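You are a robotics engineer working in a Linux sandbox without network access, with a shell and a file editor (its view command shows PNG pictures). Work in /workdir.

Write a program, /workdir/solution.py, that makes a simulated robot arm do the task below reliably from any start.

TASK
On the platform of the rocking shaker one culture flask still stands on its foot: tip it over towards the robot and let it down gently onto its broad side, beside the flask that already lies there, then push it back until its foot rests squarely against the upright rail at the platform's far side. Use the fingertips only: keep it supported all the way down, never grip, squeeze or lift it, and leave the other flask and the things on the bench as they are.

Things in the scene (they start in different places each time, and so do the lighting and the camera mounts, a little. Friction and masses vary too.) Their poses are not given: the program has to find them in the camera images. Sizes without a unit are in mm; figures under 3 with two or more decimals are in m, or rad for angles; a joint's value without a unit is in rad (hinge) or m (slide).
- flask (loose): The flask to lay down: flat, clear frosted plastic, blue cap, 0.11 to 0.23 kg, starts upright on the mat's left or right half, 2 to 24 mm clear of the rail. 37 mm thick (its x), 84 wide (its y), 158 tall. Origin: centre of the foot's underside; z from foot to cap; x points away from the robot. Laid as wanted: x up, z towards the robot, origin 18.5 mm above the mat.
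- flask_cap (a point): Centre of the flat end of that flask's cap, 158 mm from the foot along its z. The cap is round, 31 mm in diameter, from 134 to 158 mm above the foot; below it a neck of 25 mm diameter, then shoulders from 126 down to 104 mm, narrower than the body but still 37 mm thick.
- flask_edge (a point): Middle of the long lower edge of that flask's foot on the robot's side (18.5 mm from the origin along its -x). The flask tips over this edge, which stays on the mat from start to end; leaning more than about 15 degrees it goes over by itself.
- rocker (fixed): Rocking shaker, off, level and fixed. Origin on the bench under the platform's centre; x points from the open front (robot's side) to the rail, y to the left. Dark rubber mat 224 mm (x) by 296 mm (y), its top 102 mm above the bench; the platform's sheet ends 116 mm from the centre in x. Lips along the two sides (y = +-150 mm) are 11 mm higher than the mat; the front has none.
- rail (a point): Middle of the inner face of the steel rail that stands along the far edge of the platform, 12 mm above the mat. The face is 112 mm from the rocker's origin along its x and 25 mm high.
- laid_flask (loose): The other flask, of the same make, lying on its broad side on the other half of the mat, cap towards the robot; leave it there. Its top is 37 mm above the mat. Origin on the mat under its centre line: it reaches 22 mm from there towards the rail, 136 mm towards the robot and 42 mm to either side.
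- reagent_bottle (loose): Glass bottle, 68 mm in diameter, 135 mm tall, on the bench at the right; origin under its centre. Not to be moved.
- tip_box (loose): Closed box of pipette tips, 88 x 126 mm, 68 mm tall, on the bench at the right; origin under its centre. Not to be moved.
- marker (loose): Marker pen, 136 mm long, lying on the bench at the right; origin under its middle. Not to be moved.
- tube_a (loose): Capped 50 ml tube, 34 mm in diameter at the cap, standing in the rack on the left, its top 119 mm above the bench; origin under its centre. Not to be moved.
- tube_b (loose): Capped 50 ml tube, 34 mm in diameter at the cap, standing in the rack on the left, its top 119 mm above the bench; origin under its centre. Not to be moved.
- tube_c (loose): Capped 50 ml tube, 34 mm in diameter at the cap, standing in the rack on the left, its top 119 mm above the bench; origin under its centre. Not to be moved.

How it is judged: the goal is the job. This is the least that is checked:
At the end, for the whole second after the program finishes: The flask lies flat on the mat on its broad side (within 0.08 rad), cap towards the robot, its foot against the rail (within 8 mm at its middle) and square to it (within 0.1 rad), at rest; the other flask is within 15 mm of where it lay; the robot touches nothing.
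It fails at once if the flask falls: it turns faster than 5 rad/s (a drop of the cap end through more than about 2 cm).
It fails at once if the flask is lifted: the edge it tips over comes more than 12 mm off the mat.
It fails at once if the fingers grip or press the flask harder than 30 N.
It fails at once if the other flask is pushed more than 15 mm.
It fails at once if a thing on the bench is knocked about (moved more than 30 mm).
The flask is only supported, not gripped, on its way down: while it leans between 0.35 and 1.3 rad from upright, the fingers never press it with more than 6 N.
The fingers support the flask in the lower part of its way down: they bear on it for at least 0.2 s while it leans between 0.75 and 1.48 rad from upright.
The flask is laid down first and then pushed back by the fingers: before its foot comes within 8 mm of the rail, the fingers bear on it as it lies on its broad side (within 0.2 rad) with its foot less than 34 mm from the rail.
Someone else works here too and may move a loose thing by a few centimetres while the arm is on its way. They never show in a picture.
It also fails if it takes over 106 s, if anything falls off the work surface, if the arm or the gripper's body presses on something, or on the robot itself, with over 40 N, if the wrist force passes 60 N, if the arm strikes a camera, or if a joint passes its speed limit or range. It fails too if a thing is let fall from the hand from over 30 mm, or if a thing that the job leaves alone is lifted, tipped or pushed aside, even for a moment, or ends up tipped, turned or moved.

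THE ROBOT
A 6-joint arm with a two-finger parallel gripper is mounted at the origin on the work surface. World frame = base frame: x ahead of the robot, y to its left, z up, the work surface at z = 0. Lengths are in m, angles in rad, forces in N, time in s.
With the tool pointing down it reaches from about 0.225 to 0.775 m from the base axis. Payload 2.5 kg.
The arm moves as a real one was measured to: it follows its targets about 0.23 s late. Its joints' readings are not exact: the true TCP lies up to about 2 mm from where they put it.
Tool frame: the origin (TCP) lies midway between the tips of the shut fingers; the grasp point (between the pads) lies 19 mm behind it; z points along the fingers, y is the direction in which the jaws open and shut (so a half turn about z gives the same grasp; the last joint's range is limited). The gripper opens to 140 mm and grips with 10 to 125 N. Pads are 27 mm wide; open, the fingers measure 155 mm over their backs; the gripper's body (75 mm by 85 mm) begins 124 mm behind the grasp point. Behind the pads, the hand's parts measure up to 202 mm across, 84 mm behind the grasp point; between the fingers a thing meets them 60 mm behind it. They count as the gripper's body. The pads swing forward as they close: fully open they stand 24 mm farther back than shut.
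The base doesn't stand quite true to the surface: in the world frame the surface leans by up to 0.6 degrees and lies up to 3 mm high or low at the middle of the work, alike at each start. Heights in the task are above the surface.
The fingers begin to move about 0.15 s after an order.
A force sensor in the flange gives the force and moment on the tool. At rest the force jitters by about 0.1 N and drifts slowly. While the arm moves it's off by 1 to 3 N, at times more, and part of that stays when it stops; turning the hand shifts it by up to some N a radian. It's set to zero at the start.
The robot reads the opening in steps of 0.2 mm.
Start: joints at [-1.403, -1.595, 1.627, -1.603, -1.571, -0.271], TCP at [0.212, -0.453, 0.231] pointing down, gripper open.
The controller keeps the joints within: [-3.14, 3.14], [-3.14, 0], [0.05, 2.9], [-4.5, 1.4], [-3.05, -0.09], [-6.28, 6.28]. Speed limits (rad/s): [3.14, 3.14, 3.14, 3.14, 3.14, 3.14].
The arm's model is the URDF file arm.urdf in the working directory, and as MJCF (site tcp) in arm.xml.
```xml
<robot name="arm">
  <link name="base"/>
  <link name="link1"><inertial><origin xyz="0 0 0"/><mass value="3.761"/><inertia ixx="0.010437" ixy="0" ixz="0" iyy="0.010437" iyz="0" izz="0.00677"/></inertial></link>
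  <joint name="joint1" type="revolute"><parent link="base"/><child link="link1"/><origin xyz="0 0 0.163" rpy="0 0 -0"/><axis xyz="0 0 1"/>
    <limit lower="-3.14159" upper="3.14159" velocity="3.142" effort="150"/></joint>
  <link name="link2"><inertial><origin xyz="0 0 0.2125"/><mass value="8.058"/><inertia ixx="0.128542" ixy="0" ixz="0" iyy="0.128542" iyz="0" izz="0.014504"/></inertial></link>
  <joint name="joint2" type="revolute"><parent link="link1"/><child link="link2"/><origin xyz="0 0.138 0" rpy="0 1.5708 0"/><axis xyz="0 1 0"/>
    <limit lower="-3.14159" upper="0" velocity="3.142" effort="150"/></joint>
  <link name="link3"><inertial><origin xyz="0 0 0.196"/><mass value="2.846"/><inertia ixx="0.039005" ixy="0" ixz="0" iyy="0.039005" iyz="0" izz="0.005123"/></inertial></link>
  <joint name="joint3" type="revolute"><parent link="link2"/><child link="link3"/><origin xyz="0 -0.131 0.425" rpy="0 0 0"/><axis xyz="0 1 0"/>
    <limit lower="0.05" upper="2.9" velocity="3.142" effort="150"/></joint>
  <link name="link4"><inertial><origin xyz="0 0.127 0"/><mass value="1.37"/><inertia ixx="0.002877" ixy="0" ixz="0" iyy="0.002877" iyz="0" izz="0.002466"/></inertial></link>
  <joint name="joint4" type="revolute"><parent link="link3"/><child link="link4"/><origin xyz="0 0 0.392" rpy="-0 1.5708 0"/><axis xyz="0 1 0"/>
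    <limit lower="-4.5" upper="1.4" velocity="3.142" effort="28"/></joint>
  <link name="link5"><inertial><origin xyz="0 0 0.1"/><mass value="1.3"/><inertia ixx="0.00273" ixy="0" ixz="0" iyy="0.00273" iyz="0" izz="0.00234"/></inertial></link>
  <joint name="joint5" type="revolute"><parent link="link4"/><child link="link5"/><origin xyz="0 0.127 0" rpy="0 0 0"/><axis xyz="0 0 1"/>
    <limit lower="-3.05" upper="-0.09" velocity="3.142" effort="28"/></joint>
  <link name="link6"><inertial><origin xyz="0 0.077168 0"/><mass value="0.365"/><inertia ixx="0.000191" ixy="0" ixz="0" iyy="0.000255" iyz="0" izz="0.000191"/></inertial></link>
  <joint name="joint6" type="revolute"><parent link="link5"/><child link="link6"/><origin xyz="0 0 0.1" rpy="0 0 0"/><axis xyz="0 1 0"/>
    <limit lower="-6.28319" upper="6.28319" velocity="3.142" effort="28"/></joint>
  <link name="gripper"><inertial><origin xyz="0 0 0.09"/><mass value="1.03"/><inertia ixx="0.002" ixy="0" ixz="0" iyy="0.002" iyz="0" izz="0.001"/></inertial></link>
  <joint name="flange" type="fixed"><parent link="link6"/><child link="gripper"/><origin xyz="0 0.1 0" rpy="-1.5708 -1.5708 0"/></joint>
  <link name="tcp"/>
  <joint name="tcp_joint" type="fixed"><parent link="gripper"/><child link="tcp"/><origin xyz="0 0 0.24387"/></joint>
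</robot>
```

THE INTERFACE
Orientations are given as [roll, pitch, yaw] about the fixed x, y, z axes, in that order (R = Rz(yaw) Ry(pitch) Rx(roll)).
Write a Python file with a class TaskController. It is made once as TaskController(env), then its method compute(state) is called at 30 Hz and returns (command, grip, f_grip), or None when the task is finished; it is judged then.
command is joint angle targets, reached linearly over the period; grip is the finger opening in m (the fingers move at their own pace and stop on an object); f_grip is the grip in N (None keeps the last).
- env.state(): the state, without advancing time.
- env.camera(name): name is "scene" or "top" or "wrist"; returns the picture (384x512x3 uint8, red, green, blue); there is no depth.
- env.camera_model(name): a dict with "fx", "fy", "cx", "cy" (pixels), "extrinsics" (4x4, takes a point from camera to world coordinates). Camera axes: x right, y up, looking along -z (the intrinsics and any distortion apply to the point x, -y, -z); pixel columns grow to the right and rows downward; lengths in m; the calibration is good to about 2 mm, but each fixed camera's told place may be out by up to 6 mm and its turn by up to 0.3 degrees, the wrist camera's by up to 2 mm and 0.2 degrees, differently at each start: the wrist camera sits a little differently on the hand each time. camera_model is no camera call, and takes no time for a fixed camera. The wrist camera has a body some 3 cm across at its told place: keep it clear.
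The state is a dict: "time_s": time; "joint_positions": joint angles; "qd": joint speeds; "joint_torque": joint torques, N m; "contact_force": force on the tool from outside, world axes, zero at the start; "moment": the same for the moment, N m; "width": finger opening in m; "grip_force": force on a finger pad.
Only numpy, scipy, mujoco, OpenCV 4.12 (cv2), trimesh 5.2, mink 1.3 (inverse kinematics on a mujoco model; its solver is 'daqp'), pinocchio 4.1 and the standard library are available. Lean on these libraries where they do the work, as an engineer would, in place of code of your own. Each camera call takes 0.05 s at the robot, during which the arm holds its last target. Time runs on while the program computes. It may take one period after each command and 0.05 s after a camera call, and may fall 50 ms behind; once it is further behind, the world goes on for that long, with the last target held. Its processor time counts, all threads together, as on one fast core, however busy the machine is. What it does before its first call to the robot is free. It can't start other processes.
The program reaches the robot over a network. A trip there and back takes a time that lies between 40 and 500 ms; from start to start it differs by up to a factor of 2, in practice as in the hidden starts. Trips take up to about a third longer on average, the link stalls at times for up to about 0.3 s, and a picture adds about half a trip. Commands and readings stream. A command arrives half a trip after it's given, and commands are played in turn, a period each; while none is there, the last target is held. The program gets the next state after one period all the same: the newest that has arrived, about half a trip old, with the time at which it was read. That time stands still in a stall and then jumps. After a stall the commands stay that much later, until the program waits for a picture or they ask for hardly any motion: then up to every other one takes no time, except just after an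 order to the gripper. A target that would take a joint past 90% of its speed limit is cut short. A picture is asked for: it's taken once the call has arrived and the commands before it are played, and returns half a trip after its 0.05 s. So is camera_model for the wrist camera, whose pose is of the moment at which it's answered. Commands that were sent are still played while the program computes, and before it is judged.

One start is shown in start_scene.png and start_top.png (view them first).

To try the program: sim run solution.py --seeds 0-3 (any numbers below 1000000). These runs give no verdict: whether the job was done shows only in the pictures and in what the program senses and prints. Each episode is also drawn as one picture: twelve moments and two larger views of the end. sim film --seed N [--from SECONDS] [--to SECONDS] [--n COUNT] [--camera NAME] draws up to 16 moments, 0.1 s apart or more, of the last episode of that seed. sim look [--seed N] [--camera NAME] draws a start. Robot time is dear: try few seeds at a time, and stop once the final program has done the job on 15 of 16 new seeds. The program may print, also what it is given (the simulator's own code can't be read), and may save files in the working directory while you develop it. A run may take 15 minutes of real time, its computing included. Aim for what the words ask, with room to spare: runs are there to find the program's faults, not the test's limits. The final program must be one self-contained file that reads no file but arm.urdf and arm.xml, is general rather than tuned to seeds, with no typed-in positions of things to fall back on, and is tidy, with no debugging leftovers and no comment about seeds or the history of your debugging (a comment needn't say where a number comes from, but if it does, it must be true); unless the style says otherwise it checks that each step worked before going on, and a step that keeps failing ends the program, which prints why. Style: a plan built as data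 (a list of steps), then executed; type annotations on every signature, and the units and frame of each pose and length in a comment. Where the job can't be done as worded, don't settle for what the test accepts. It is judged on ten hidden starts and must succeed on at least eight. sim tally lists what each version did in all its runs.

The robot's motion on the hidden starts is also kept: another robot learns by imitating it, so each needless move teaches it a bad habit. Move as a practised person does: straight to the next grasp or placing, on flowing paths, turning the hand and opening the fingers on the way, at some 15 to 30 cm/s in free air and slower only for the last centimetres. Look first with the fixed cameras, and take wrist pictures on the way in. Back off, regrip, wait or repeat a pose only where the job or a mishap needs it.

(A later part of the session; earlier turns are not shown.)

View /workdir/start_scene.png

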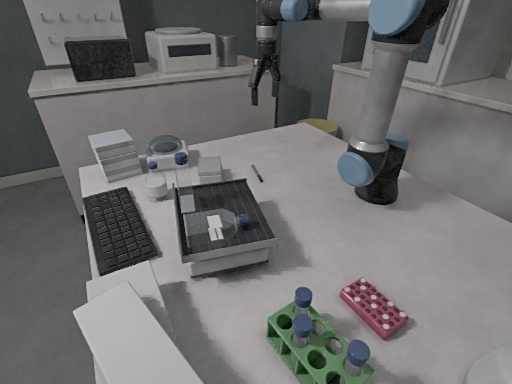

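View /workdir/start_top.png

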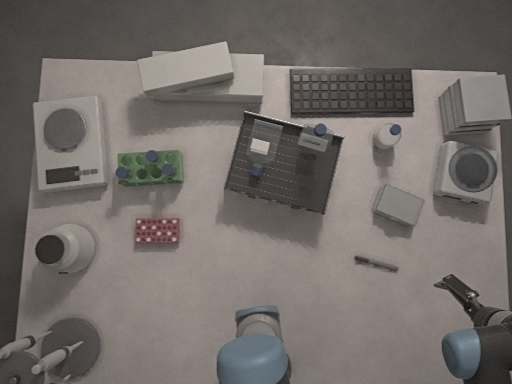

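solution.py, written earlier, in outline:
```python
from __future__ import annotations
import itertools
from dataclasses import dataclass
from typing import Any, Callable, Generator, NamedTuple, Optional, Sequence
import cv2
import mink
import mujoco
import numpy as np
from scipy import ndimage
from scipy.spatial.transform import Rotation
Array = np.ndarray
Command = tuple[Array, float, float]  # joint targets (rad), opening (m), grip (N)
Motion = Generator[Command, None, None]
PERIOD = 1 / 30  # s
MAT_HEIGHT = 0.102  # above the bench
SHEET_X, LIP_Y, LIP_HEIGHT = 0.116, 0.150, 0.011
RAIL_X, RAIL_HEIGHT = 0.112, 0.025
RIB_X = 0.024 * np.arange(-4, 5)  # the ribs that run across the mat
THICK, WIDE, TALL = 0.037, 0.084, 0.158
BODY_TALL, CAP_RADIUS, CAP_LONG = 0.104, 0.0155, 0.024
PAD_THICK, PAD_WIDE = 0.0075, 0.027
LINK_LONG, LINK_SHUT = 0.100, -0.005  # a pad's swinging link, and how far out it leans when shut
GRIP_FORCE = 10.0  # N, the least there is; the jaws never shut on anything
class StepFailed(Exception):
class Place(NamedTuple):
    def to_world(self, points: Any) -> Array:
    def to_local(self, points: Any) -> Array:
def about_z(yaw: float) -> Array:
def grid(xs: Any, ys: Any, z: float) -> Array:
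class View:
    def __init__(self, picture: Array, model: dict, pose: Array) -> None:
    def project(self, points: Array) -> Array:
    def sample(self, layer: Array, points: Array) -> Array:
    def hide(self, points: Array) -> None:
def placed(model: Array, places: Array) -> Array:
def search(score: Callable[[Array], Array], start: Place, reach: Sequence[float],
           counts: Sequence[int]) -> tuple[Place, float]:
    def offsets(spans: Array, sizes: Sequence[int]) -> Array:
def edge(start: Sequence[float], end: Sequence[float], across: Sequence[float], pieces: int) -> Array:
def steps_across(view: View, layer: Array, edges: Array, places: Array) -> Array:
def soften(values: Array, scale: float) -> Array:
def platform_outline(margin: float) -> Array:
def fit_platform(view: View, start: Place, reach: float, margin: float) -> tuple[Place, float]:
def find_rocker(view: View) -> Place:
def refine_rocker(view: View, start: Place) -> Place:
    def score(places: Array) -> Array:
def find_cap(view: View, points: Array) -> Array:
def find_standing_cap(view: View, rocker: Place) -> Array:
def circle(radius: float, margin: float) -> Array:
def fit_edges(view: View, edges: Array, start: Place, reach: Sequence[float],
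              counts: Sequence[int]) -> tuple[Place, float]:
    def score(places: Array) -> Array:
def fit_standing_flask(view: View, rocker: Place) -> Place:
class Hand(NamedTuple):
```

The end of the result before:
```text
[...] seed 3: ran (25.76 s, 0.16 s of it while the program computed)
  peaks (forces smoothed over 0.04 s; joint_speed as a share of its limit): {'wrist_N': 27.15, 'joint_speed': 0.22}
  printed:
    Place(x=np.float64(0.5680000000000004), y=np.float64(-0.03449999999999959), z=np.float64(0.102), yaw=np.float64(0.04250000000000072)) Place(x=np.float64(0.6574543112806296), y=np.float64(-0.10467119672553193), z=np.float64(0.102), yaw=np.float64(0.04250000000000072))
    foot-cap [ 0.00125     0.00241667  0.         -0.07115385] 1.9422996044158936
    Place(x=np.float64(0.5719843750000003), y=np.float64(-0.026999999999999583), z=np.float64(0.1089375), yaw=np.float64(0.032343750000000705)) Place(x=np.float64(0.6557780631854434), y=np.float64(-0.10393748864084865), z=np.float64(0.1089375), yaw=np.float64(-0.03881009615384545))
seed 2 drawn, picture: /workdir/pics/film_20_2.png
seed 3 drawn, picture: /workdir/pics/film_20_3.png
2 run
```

```bash
cd /workdir; cat > t5.py <<'E'
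from solution import *
import pickle,glob,os
np.set_printoptions(precision=1,suppress=True,linewidth=200)
A=Arm(); rows=[]
for f in sorted(glob.glob('data/exp_*'),key=os.path.getmtime)[-2:]:
    L=pickle.load(open(f,'rb')); r=Place(*L['rocker']); print(f,L['rocker'])
    for i,(tag,st,h) in enumerate(L['log']):
        if tag in('down','push','rail','mat') and i%5==0:
            a=A.hand(st['joint_positions'],st['width'])
            print(tag,round(st['time_s'],2),r.to_local(h[:3])*1e3,r.to_local(a[:3])*1e3,round(h[5]*1e3,1),round(st['width']*1e3,1),st['contact_force']@about_z(r.yaw),round(st['grip_force'],1))
    rows.append(np.hstack([p[1][...,::-1] for p in L['pics'] if p[0]=='wrist'][i] for i in (0,1,3,4)) if 0 else np.hstack([[p[1][...,::-1] for p in L['pics'] if p[0]=='wrist'][i] for i in (0,1,3,4)]))
cv2.imwrite('/tmp/a.png',np.vstack(rows))
E
python t5.py; sim film --seed 2 --from 4.5 --to 10.5 --n 16
```

View /tmp/a.png

```text
data/exp_3905558.pkl (np.float64(0.5719843750000003), np.float64(-0.026999999999999583), np.float64(0.1089375), np.float64(0.032343750000000705))
down 3.97 [ 25.6 -81.  189.6] [ 25.3 -81.1 189.7] 84.8 85.0 [-0.3 -0.2 -0.8] 0.0
down 4.13 [ 31.1 -80.4 186.1] [ 25.4 -81.  189.7] 78.6 85.0 [-0.3 -0.6 -0.6] 0.0
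down 4.3 [ 44.3 -79.1 177.7] [ 25.6 -81.  189.6] 63.6 84.8 [-0.3 -0.5 -0.4] 0.0
down 4.47 [ 55.1 -78.  168.1] [ 30.1 -80.6 187.1] 51.4 79.0 [-0.5 -0.9  0.3] 0.0
down 4.63 [ 58.2 -78.  156.8] [ 41.8 -79.6 180.5] 48.1 64.4 [-0.4  0.1 -0.4] 0.0
down 4.8 [ 59.1 -78.  146.1] [ 52.8 -78.7 171.9] 46.0 51.7 [ 0.3 -0.3 -1.2] 0.0
down 4.97 [ 54.3 -77.7 142.1] [ 57.2 -78.2 161.7] 40.7 48.2 [-0.3 -0.8 -1.2] 0.0
down 5.13 [ 46.1 -77.1 141.6] [ 58.7 -78.2 151.2] 38.0 46.1 [ 1.4 -1.3 -1. ] 0.0
down 5.3 [ 37.8 -76.5 140.6] [ 56.8 -77.9 144.7] 38.0 40.9 [ 1. -1. -1.] 0.0
down 5.47 [ 29.6 -75.9 139.2] [ 50.2 -77.5 142.6] 38.0 38.0 [ 0.6 -0.8 -0.5] 0.1
down 5.63 [ 21.5 -75.3 137.3] [ 41.8 -76.9 141.3] 38.0 38.0 [ 0.9 -1.5 -0.6] 0.1
down 5.8 [ 12.9 -74.7 134.8] [ 33.5 -76.3 140. ] 38.0 38.0 [ 0.9 -1.4 -0.7] 0.1
down 5.97 [  2.  -74.  130.7] [ 25.4 -75.7 138.3] 38.7 38.0 [ 0.9 -0.5 -0.1] 0.0
down 6.13 [-12.1 -73.  123.8] [ 16.9 -75.1 135.9] 43.4 38.0 [ 0.5 -1.1 -0.4] 0.0
down 6.3 [-28.3 -71.8 113.6] [  6.8 -74.4 132.5] 50.7 38.6 [ 0.1 -1.1  0.5] 0.7
down 6.47 [-43.6 -70.7 100.8] [ -6.6 -73.5 126.7] 58.5 43.2 [ 0.8 -1.1 -0.4] 0.3
down 6.63 [-57.1 -69.7  86.2] [-22.3 -72.4 117.9] 66.2 50.5 [ 0.5  0.4 -0.3] 0.2
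down 6.8 [-68.6 -68.9  69.9] [-37.9 -71.3 106.4] 73.9 58.2 [-0.2 -1.1 -1.3] 0.2
down 6.97 [-77.6 -68.3  52.6] [-52.  -70.4  92.7] 81.5 65.8 [-0.1  0.  -0.7] 0.2
down 7.13 [-83.5 -67.9  37.2] [-64.4 -69.5  77.1] 87.9 73.6 [ 0.8 -0.8 -2.4] 0.3
down 7.3 [-86.7 -67.6  25.7] [-74.4 -68.7  60.4] 92.5 81.2 [-0.9 -0.9 -1.4] 0.3
down 7.47 [-88.4 -67.5  17.2] [-81.6 -68.2  44.4] 95.8 87.7 [-0.1 -0.7 -0.5] 0.4
down 7.63 [-89.3 -67.5  11.2] [-85.9 -67.8  31.4] 98.2 92.4 [-0.5 -0.6 -0.8] 0.4
down 7.8 [-90.3 -67.4   7.3] [-88.2 -67.6  21.5] 99.7 95.8 [-1.  -2.2 -0.6] 0.5
down 7.97 [-92.6 -67.2   6.6] [-89.5 -67.5  14.2] 100.0 98.2 [-0.5 -0.9 -0.5] 0.5
down 8.13 [-95.1 -67.    6.6] [-90.4 -67.4   9.4] 100.0 99.7 [-0.9 -2.  -0.8] 0.3
down 8.3 [-97.5 -66.9   6.6] [-92.  -67.2   7.3] 100.0 100.0 [-0.3 -1.1 -0.4] 0.3
down 8.47 [-99.8 -66.7   8.1] [-94.1 -67.1   6.7] 100.0 100.0 [-0.1 -1.1 -0.4] 0.1
down 8.63 [-101.6  -66.6   13.7] [-96.4 -66.9   6.7] 100.0 100.0 [ 0.2 -0.5 -0.8] 0.0
down 8.8 [-102.6  -66.5   18. ] [-98.8 -66.8   7.7] 100.0 100.0 [-0.1 -0.5 -0.3] 0.0
down 8.97 [-102.8  -66.5   18.5] [-100.7  -66.6   11.6] 100.0 100.0 [ 1.1 -1.  -0.8] 0.0
push 9.7 [-102.8  -66.5   18.5] [-102.8  -66.5   18.5] 100.0 100.0 [-0.8 -1.  -0.3] 0.0
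push 9.87 [-100.5  -66.7   18.5] [-102.8  -66.5   18.5] 100.0 100.0 [-0.5 -0.8 -0.2] 0.0
push 10.03 [-93.9 -67.5  18.5] [-102.7  -66.5   18.5] 100.0 100.0 [-0.4 -0.6 -0.5] 0.0
push 10.2 [-86.  -69.6  18.5] [-101.2  -66.6   18.5] 100.0 100.0 [-0.6 -1.2  0. ] 0.0
push 10.37 [-78.  -72.   18.5] [-96.3 -67.2  18.6] 100.0 100.0 [-1.6 -0.6 -0.8] 0.0
push 10.53 [-70.  -74.3  18.5] [-89.5 -68.8  18.5] 100.0 100.0 [-1.6 -0.4  1. ] 0.8
push 10.7 [-62.  -76.7  18.5] [-81.8 -71.   18.5] 100.0 100.0 [-1.4 -1.3  0.2] 0.8
push 10.87 [-54.4 -78.9  18.5] [-73.9 -73.3  18.5] 100.0 100.0 [-1.6 -1.1  0.6] 0.8
push 11.03 [-52.  -79.6  18.5] [-65.9 -75.6  18.5] 100.0 100.0 [-2.  -1.1  0.2] 0.8
rail 11.49 [-52.  -79.6  18.5] [-52.7 -79.5  18.5] 100.0 100.0 [-2.9 -0.7  0.9] 1.1
rail 11.66 [-52.  -79.6  18.5] [-52.2 -79.6  18.5] 100.0 100.0 [-2.7 -0.5  1.2] 1.1
rail 11.82 [-52.  -79.6  18.5] [-52.1 -79.6  18.5] 100.0 100.0 [-2.7 -0.6  0.9] 1.1
rail 11.99 [-52.  -79.6  18.5] [-52.1 -79.6  18.5] 100.0 100.0 [-2.7 -0.5  0.9] 1.1
rail 12.16 [-52.  -79.6  18.5] [-52.1 -79.6  18.5] 100.0 100.0 [-2.9 -0.6  0.7] 1.1
rail 12.32 [-51.5 -79.6  18.5] [-52.1 -79.6  18.5] 100.0 100.0 [-2.7 -0.6  0.8] 1.1
rail 12.49 [-51.  -79.6  18.5] [-52.  -79.6  18.5] 100.0 100.0 [-2.5 -0.5  0.7] 1.1
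rail 12.66 [-50.5 -79.6  18.5] [-51.7 -79.7  18.5] 100.0 100.0 [-2.5 -0.6  0.5] 1.1
rail 12.82 [-50.  -79.6  18.5] [-51.3 -79.7  18.5] 100.0 100.0 [-2.8 -0.6  1. ] 1.1
rail 12.99 [-49.5 -79.6  18.5] [-50.8 -79.7  18.5] 100.0 100.0 [-2.7 -0.4  0.5] 1.0
rail 13.16 [-49.  -79.6  18.5] [-50.3 -79.7  18.5] 100.0 100.0 [-2.8 -0.5  0.6] 1.0
rail 13.32 [-48.5 -79.6  18.5] [-49.8 -79.7  18.5] 100.0 100.0 [-2.8 -0.3  0.9] 1.0
rail 13.49 [-48.  -79.6  18.5] [-49.3 -79.7  18.5] 100.0 100.0 [-2.2 -0.5  0.8] 1.0
rail 13.66 [-47.5 -79.6  18.5] [-48.8 -79.7  18.5] 100.0 100.0 [-2.  -0.2  0.9] 1.0
rail 13.82 [-47.  -79.6  18.5] [-48.3 -79.7  18.5] 100.0 100.0 [-2.3 -0.9  1.3] 1.0
rail 13.99 [-46.5 -79.6  18.5] [-47.9 -79.7  18.5] 100.0 100.0 [-5.7 -0.1  3.7] 2.7
rail 14.16 [-46.3 -79.6  18.5] [-47.6 -79.7  18.4] 100.0 100.0 [-11.6   1.3   7.4] 5.5
rail 14.32 [-46.3 -79.6  18.5] [-47.4 -79.7  18.4] 100.0 100.0 [-17.7   2.   11.3] 8.7
rail 14.49 [-46.3 -79.6  18.5] [-47.3 -79.7  18.4] 100.0 100.2 [-21.2   2.7  14.1] 10.6
rail 14.66 [-46.3 -79.6  18.5] [-47.3 -79.7  18.4] 100.0 100.2 [-22.6   2.9  14.5] 11.0
rail 14.82 [-46.3 -79.6  18.5] [-47.2 -79.7  18.4] 100.0 100.2 [-22.7   3.2  14.7] 11.1
mat 16.12 [-80.  -79.6  10. ] [-68.1 -79.7  13.1] 100.0 100.0 [-1.  -0.9 -0.2] 0.0
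mat 16.28 [-80.  -79.6  10. ] [-75.7 -79.7  11.1] 100.0 100.0 [ 0.3 -1.3  0.8] 0.0
mat 16.45 [-80.  -79.6  10. ] [-78.9 -79.6  10.3] 100.0 100.0 [-0.2 -1.1  0.4] 0.0
mat 16.62 [-80.  -79.6  10. ] [-79.7 -79.6  10.1] 100.0 100.0 [-0.3 -0.8 -0.2] 0.0
mat 16.78 [-80.  -79.6  10. ] [-79.9 -79.6  10. ] 100.0 100.0 [-0.4 -0.9 -0.4] 0.0
mat 16.95 [-80.  -79.6   9.9] [-80.  -79.6  10. ] 100.0 100.0 [-0.7 -0.8 -0.2] 0.0
mat 17.12 [-80.  -79.6   9.5] [-80.  -79.6  10. ] 100.0 100.0 [-0.3 -1.  -0.5] 0.0
mat 17.28 [-80.  -79.6   9.2] [-80.  -79.6   9.9] 100.0 100.0 [-0.4 -1.1 -0.5] 0.0
mat 17.45 [-80.  -79.6   8.8] [-80.  -79.6   9.6] 100.0 100.0 [-0.4 -0.7 -0.2] 0.0
mat 17.62 [-80.  -79.6   8.5] [-80.  -79.6   9.3] 100.0 100.0 [-0.3 -0.6 -0. ] 0.0
mat 17.78 [-80.  -79.6   8.1] [-80.  -79.6   9. ] 100.0 100.0 [-0.  -0.5 -0.1] 0.0
mat 17.95 [-80.  -79.6   7.8] [-80.  -79.6   8.6] 100.0 100.0 [-0.  -0.3  0.1] 0.0
mat 18.12 [-80.  -79.6   7.4] [-80.  -79.6   8.3] 100.0 100.0 [-0.2 -0.9  0.3] 0.0
mat 18.28 [-80.  -79.6   7.1] [-80.  -79.6   7.9] 100.0 100.0 [ 0.6 -1.2  0.4] 0.0
mat 18.45 [-80.  -79.6   6.7] [-80.  -79.6   7.6] 100.0 100.0 [ 0.8 -1.3  0.1] 0.0
mat 18.62 [-80.  -79.6   6.4] [-80.  -79.6   7.2] 100.0 100.0 [ 1.  -1.1  0.2] 0.0
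mat 18.78 [-80.  -79.6   6. ] [-80.  -79.6   6.9] 100.0 100.0 [ 0.8 -1.1 -0.2] 0.0
mat 18.95 [-80.  -79.6   5.7] [-80.  -79.6   6.5] 100.0 100.0 [ 0.6 -0.9 -0.1] 0.0
mat 19.12 [-80.  -79.6   5.3] [-80.  -79.6   6.2] 100.0 100.0 [ 0.4 -0.9  0. ] 0.0
mat 19.28 [-80.  -79.6   5. ] [-80.  -79.6   5.8] 100.0 100.0 [ 0.2 -1.3  0.3] 0.0
mat 19.45 [-80.  -79.6   4.6] [-80.  -79.6   5.5] 100.0 100.0 [ 0.1 -1.3  0.5] 0.0
mat 19.62 [-80.  -79.6   4.3] [-80.  -79.6   5.1] 100.0 100.0 [ 0.2 -1.3  0.3] 0.0
mat 19.78 [-80.  -79.6   3.9] [-80.  -79.6   4.8] 100.0 100.0 [ 0.5 -1.6  0.3] 0.0
mat 19.95 [-80.  -79.6   3.6] [-80.  -79.6   4.4] 100.0 100.0 [ 0.4 -0.7  0.6] 0.0
mat 20.12 [-80.  -79.6   3.2] [-80.  -79.6   4.1] 100.0 100.0 [ 0.1 -0.9  0.3] 0.0
mat 20.28 [-80.  -79.6   2.9] [-80.  -79.6   3.7] 100.0 100.0 [ 0.  -1.   0.3] 0.0
mat 20.45 [-80.  -79.6   2.5] [-80.  -79.6   3.4] 100.0 100.0 [-0.6 -1.   0.1] 0.0
mat 20.62 [-80.  -79.6   2.2] [-80.  -79.6   3. ] 100.0 100.0 [ 0.  -0.7 -0. ] 0.0
mat 20.78 [-80.  -79.6   1.8] [-80.  -79.6   2.7] 100.0 100.0 [-0.4 -1.2  0.2] 0.0
mat 20.95 [-80.  -79.6   1.5] [-80.  -79.6   2.3] 100.0 100.0 [ 0.2 -0.8  0.3] 0.0
mat 21.12 [-80.  -79.6   1.1] [-80.  -79.6   2. ] 100.0 100.0 [-0.  -0.8  0.1] 0.0
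mat 21.28 [-80.  -79.6   0.8] [-80.  -79.6   1.6] 100.0 100.0 [-0.4 -1.1  0.4] 0.0
mat 21.45 [-80.  -79.6   0.4] [-80.  -79.6   1.3] 100.0 100.0 [ 0.1 -1.1  0.5] 0.0
mat 21.62 [-80.  -79.6   0.1] [-80.  -79.6   0.9] 100.0 100.0 [-0.1 -1.5  0.1] 0.0
mat 21.78 [-80.  -79.6  -0.3] [-80.  -79.6   0.6] 100.0 100.0 [ 0.2 -1.   0.6] 0.0
mat 21.95 [-80.  -79.6  -0.5] [-80.  -79.6   0.2] 100.0 100.0 [ 0.1 -1.1  0.8] 0.0
mat 22.12 [-80.  -79.6  -0.5] [-80.  -79.6  -0.1] 100.0 100.0 [ 0.3 -1.2  0.3] 0.0
mat 22.28 [-80.  -79.6  -0.5] [-80.  -79.6  -0.4] 100.0 100.0 [ 0.2 -0.6  0.6] 0.0
mat 22.45 [-80.  -79.6  -0.5] [-80.  -79.6  -0.5] 100.0 100.0 [-0.  -0.9  0.7] 0.0
mat 22.62 [-80.  -79.6  -0.5] [-80.  -79.6  -0.5] 100.0 100.0 [ 0.4 -0.8  0.7] 0.0
data/exp_3775217.pkl (np.float64(0.5803593750000005), np.float64(-0.020687499999999574), np.float64(0.102), np.float64(-0.2053124999999996))
down 4.28 [ 26.6 -68.9 196.5] [ 26.5 -69.  196.6] 84.8 85.0 [-0.2 -1.6  0.9] 0.0
down 4.45 [ 31.4 -68.6 192. ] [ 26.5 -69.  196.6] 79.0 85.0 [-0.1 -1.5  0.9] 0.0
down 4.62 [ 42.8 -67.8 181.2] [ 26.5 -69.  196.6] 64.7 85.0 [ 0.1 -1.5  0.9] 0.0
down 4.78 [ 53.  -67.1 169.8] [ 27.8 -68.9 195.6] 52.2 83.3 [ 0.  -1.3  0.4] 0.0
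down 4.95 [ 56.4 -67.1 158.2] [ 35.3 -68.4 189.7] 48.3 73.0 [-1.  -1.5 -0. ] 0.0
down 5.12 [ 57.6 -67.3 147.2] [ 46.5 -67.8 179.9] 46.4 58.2 [-0.9 -2.2 -0.4] 0.0
down 5.28 [ 53.7 -66.8 142.2] [ 53.9 -67.4 169. ] 41.4 49.6 [-0.9 -1.3  0.4] 0.0
down 5.45 [ 45.5 -66.  141.7] [ 56.5 -67.3 157.8] 38.1 47.6 [-0.9 -1.8 -0.3] 0.0
down 5.62 [ 37.3 -65.1 140.8] [ 57.1 -67.3 148.1] 38.0 44.4 [-0.4 -1.7  0.3] 0.0
down 5.78 [ 29.1 -64.2 139.4] [ 53.3 -66.8 143.6] 38.0 39.1 [-0.2 -1.2  1.6] 0.2
down 5.95 [ 21.  -63.3 137.6] [ 45.5 -66.  142.1] 38.0 38.0 [-0.7 -1.4 -0.3] 0.1
down 6.12 [ 12.6 -62.4 135.1] [ 37.2 -65.1 140.9] 38.0 38.0 [-0.9 -1.6  0.4] 0.1
down 6.28 [  2.1 -61.3 131.3] [ 29.  -64.2 139.4] 38.5 38.0 [-0.4 -2.3 -0.3] 0.0
down 6.45 [-11.6 -59.8 124.9] [ 20.8 -63.3 137.5] 42.6 38.0 [-1.  -1.6  0.7] 0.0
down 6.62 [-27.6 -58.  115. ] [ 11.9 -62.3 134.8] 49.8 38.0 [-1.1 -2.2 -0.5] 0.0
down 6.78 [-43.1 -56.4 102.5] [  0.7 -61.1 130.6] 57.5 39.8 [ 0.1 -1.7 -0.2] 0.0
down 6.95 [-56.8 -54.9  88.1] [-13.8 -59.6 123.8] 65.2 45.9 [-0.6 -1.1  0.9] 0.0
down 7.12 [-68.4 -53.6  72. ] [-29.6 -57.9 113.9] 72.9 53.5 [ 0.  -0.8  1. ] 0.0
down 7.28 [-77.8 -52.6  54.7] [-44.6 -56.3 101.5] 80.6 61.1 [-1.3 -2.3  1.6] 0.1
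down 7.45 [-84.  -51.9  38.9] [-58.1 -54.8  87. ] 87.2 68.9 [-1.2 -1.9 -0.1] 0.1
down 7.62 [-87.5 -51.6  26.9] [-69.5 -53.6  70.9] 92.0 76.6 [-1.  -2.4  1.2] 0.2
down 7.78 [-89.3 -51.4  18.2] [-78.6 -52.6  54.1] 95.5 83.9 [-2.9 -1.4 -0.7] 0.2
down 7.95 [-90.3 -51.3  11.8] [-84.6 -51.9  39.1] 98.0 89.7 [-2.4 -2.2  0.2] 0.2
down 8.12 [-91.3 -51.2   7.6] [-88.  -51.5  27.3] 99.6 93.8 [-1.5 -1.1  0.8] 0.3
down 8.28 [-93.4 -50.9   6.6] [-89.9 -51.3  18.5] 100.0 96.8 [-2.  -1.8 -0. ] 0.3
down 8.45 [-95.8 -50.7   6.6] [-90.8 -51.2  12.1] 100.0 98.8 [-0.1 -1.8 -0.5] 0.3
down 8.62 [-98.3 -50.4   6.6] [-92.  -51.1   8.3] 100.0 99.9 [-1.8 -2.4 -0.8] 0.3
down 8.78 [-100.7  -50.1    7.7] [-93.8 -50.9   6.9] 100.0 100.0 [-1.2 -2.  -0.9] 0.3
down 8.95 [-102.5  -50.    12.9] [-96.1 -50.6   6.6] 100.0 100.0 [-1.1 -1.3 -1. ] 0.3
down 9.12 [-103.7  -49.8   17.7] [-98.4 -50.4   6.8] 100.0 100.0 [-1.1 -1.2  0.9] 0.0
down 9.28 [-103.8  -49.8   18.5] [-100.6  -50.1    8.8] 100.0 100.0 [-0.7 -2.2 -0.2] 0.0
push 9.45 [-103.8  -49.8   18.5] [-102.3  -50.    13.4] 100.0 100.0 [-1.4 -1.9  0.6] 0.0
push 10.44 [-102.5  -50.    18.5] [-103.9  -49.8   18.5] 100.0 100.0 [-1.1 -1.5  0.2] 0.0
push 10.61 [-96.5 -50.9  18.5] [-103.9  -49.8   18.5] 100.0 100.0 [-1.3 -1.7  0.1] 0.0
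push 10.78 [-89.  -53.6  18.5] [-103.6  -49.8   18.5] 100.0 100.0 [-1.4 -1.4  0.1] 0.0
push 10.94 [-81.4 -56.9  18.5] [-101.1  -50.1   18.5] 100.0 100.0 [-1.4 -2.1 -0. ] 0.0
push 11.11 [-73.7 -60.3  18.5] [-95.7 -51.4  18.5] 100.0 100.0 [-4.3 -0.8  2.5] 1.0
push 11.28 [-66.1 -63.6  18.5] [-88.7 -53.9  18.5] 100.0 100.0 [-3.7 -0.1  2.7] 1.0
push 11.44 [-58.4 -66.9  18.5] [-81.2 -57.   18.5] 100.0 100.0 [-3.5 -1.7  1.3] 0.9
push 11.61 [-52.6 -69.4  18.5] [-73.6 -60.3  18.5] 100.0 100.0 [-3.7 -0.5  1. ] 0.9
rail 11.78 [-52.  -69.6  18.5] [-65.9 -63.6  18.5] 100.0 100.0 [-2.5 -0.9  1.9] 0.9
rail 12.36 [-52.  -69.6  18.5] [-52.3 -69.5  18.5] 100.0 100.0 [-3.1 -0.8  1.7] 1.1
rail 12.53 [-52.  -69.6  18.5] [-52.1 -69.6  18.5] 100.0 100.0 [-2.8 -1.4  1.7] 1.0
rail 12.69 [-52.  -69.6  18.5] [-52.1 -69.6  18.5] 100.0 100.0 [-3.1 -1.4  1.7] 1.0
rail 12.86 [-52.  -69.6  18.5] [-52.1 -69.6  18.5] 100.0 100.0 [-3.  -1.4  1.5] 1.1
rail 13.03 [-51.8 -69.6  18.5] [-52.1 -69.6  18.5] 100.0 100.0 [-3.1 -1.3  2. ] 1.1
rail 13.19 [-51.3 -69.6  18.5] [-52.1 -69.6  18.5] 100.0 100.0 [-3.2 -1.4  1.5] 1.1
rail 13.36 [-50.8 -69.6  18.5] [-52.1 -69.6  18.5] 100.0 100.0 [-3.4 -1.4  2. ] 1.2
rail 13.53 [-50.3 -69.6  18.5] [-51.8 -69.6  18.5] 100.0 100.0 [-3.3 -1.5  1.8] 1.0
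rail 13.69 [-49.8 -69.6  18.5] [-51.4 -69.6  18.5] 100.0 100.0 [-2.9 -1.3  1.5] 1.0
rail 13.86 [-49.3 -69.6  18.5] [-50.9 -69.6  18.5] 100.0 100.0 [-2.6 -1.6  1.2] 1.0
rail 14.03 [-48.8 -69.6  18.5] [-50.4 -69.6  18.5] 100.0 100.0 [-3.2 -1.3  1. ] 1.0
rail 14.19 [-48.3 -69.6  18.5] [-49.9 -69.6  18.5] 100.0 100.0 [-2.9 -1.1  1.5] 1.0
rail 14.36 [-47.8 -69.6  18.5] [-49.4 -69.6  18.5] 100.0 100.0 [-3.  -1.1  1.5] 1.0
rail 14.53 [-47.3 -69.6  18.5] [-48.9 -69.6  18.5] 100.0 100.0 [-3.2 -0.9  1.2] 1.0
rail 14.69 [-46.8 -69.6  18.5] [-48.4 -69.6  18.5] 100.0 100.0 [-2.7 -0.8  1.5] 1.0
rail 14.86 [-46.3 -69.6  18.5] [-47.9 -69.6  18.5] 100.0 100.0 [-3.4 -0.9  1.4] 1.0
rail 15.03 [-45.8 -69.6  18.5] [-47.5 -69.6  18.4] 100.0 100.0 [-7.5 -0.8  4. ] 3.0
rail 15.19 [-45.7 -69.6  18.5] [-47.2 -69.6  18.4] 100.0 100.0 [-14.1  -0.6   8.5] 6.2
rail 15.36 [-45.7 -69.6  18.5] [-46.9 -69.6  18.4] 100.0 100.0 [-20.9   0.   13.7] 9.7
rail 15.53 [-45.7 -69.6  18.5] [-46.8 -69.6  18.4] 100.0 100.2 [-26.5   0.1  18.2] 12.5
rail 15.69 [-45.7 -69.6  18.5] [-46.8 -69.6  18.4] 100.0 100.2 [-28.1   0.4  19.1] 13.3
rail 15.86 [-45.7 -69.6  18.5] [-46.7 -69.6  18.4] 100.0 100.2 [-28.7   0.5  19.4] 13.5
mat 17.27 [-80.  -69.6  10. ] [-64.7 -69.7  13.8] 100.0 100.0 [-0.5 -1.1  0.6] 0.0
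mat 17.44 [-80.  -69.6  10. ] [-73.4 -69.7  11.7] 100.0 100.0 [-1.3 -1.6 -1.2] 0.0
mat 17.61 [-80.  -69.6  10. ] [-78.1 -69.7  10.5] 100.0 100.0 [-0.8 -1.7  0.8] 0.0
mat 17.77 [-80.  -69.6  10. ] [-79.5 -69.6  10.1] 100.0 100.0 [-1.  -1.6  0.5] 0.0
mat 17.94 [-80.  -69.6  10. ] [-79.9 -69.6  10. ] 100.0 100.0 [-1.1 -1.5  0.5] 0.0
mat 18.11 [-80.  -69.6   9.8] [-80.  -69.6  10. ] 100.0 100.0 [-1.1 -1.4  0.5] 0.0
mat 18.27 [-80.  -69.6   9.4] [-80.  -69.6  10. ] 100.0 100.0 [-0.9 -1.2  0.7] 0.0
mat 18.44 [-80.  -69.6   9.1] [-80.  -69.6  10. ] 100.0 100.0 [-0.9 -1.4  1. ] 0.0
mat 18.61 [-80.  -69.6   8.7] [-80.  -69.6   9.7] 100.0 100.0 [-1.3 -1.3  0.5] 0.0
mat 18.77 [-80.  -69.6   8.4] [-80.  -69.6   9.4] 100.0 100.0 [-1.2 -0.9  0.5] 0.0
mat 18.94 [-80.  -69.6   8. ] [-80.  -69.6   9.1] 100.0 100.0 [-1.1 -0.8  0.6] 0.0
mat 19.11 [-80.  -69.6   7.7] [-80.  -69.6   8.7] 100.0 100.0 [-1.1 -0.8  0.6] 0.0
mat 19.27 [-80.  -69.6   7.3] [-80.  -69.6   8.4] 100.0 100.0 [-1.3 -1.2  0.4] 0.0
mat 19.44 [-80.  -69.6   7. ] [-80.  -69.6   8. ] 100.0 100.0 [-0.7 -1.   0.2] 0.0
mat 19.61 [-80.  -69.6   6.6] [-80.  -69.6   7.7] 100.0 100.0 [-1.4 -1.   0.4] 0.0
mat 19.77 [-80.  -69.6   6.3] [-80.  -69.6   7.3] 100.0 100.0 [-1.  -1.1  0.5] 0.0
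mat 19.94 [-80.  -69.6   5.9] [-80.  -69.6   7. ] 100.0 100.0 [-1.1 -0.6  0.1] 0.0
mat 20.11 [-80.  -69.6   5.6] [-80.  -69.6   6.6] 100.0 100.0 [-1.4 -1.1 -0.2] 0.0
mat 20.27 [-80.  -69.6   5.2] [-80.  -69.6   6.3] 100.0 100.0 [-1.3 -1.1 -0.2] 0.0
mat 20.44 [-80.  -69.6   4.9] [-80.  -69.6   5.9] 100.0 100.0 [-1.3 -1.3  0.1] 0.0
mat 20.61 [-80.  -69.6   4.5] [-80.  -69.6   5.6] 100.0 100.0 [-1.1 -1.2 -0. ] 0.0
mat 20.77 [-80.  -69.6   4.2] [-80.  -69.6   5.2] 100.0 100.0 [-1.3 -1.2 -0.1] 0.0
mat 20.94 [-80.  -69.6   3.8] [-80.  -69.6   4.9] 100.0 100.0 [-1.4 -1.4 -0.1] 0.0
mat 21.11 [-80.  -69.6   3.5] [-80.  -69.6   4.5] 100.0 100.0 [-1.2 -0.7  0. ] 0.0
mat 21.27 [-80.  -69.6   3.1] [-80.  -69.6   4.2] 100.0 100.0 [-1.5 -0.8  0.1] 0.0
mat 21.44 [-80.  -69.6   2.8] [-80.  -69.6   3.8] 100.0 100.0 [-1.2 -1.1 -0.3] 0.0
mat 21.61 [-80.  -69.6   2.4] [-80.  -69.6   3.5] 100.0 100.0 [-1.2 -1.2  0. ] 0.0
mat 21.77 [-80.  -69.6   2.1] [-80.  -69.6   3.1] 100.0 100.0 [-1.2 -1.3  0.5] 0.0
mat 21.94 [-80.  -69.6   1.7] [-80.  -69.6   2.8] 100.0 100.0 [-0.8 -1.9  0.5] 0.0
mat 22.11 [-80.  -69.6   1.4] [-80.  -69.6   2.5] 100.0 100.0 [-2.6 -1.6  3.1] 1.4
mat 22.27 [-80.  -69.6   1.2] [-79.9 -69.7   2.4] 100.0 100.0 [-6.4 -1.1  8.8] 4.0
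mat 22.44 [-80.  -69.6   1.2] [-79.8 -69.7   2.3] 100.0 100.0 [-10.6  -1.3  13.7] 6.7
mat 22.61 [-80.  -69.6   1.2] [-79.8 -69.7   2.2] 100.0 100.0 [-14.4  -0.8  18.3] 9.0
mat 22.77 [-80.  -69.6   1.2] [-79.7 -69.7   2.2] 100.0 100.0 [-15.4  -0.9  20. ] 9.7
mat 22.94 [-80.  -69.6   1.2] [-79.7 -69.7   2.2] 100.0 100.0 [-15.8  -0.5  20.4] 9.9
picture: /workdir/pics/part_0_2.png
```

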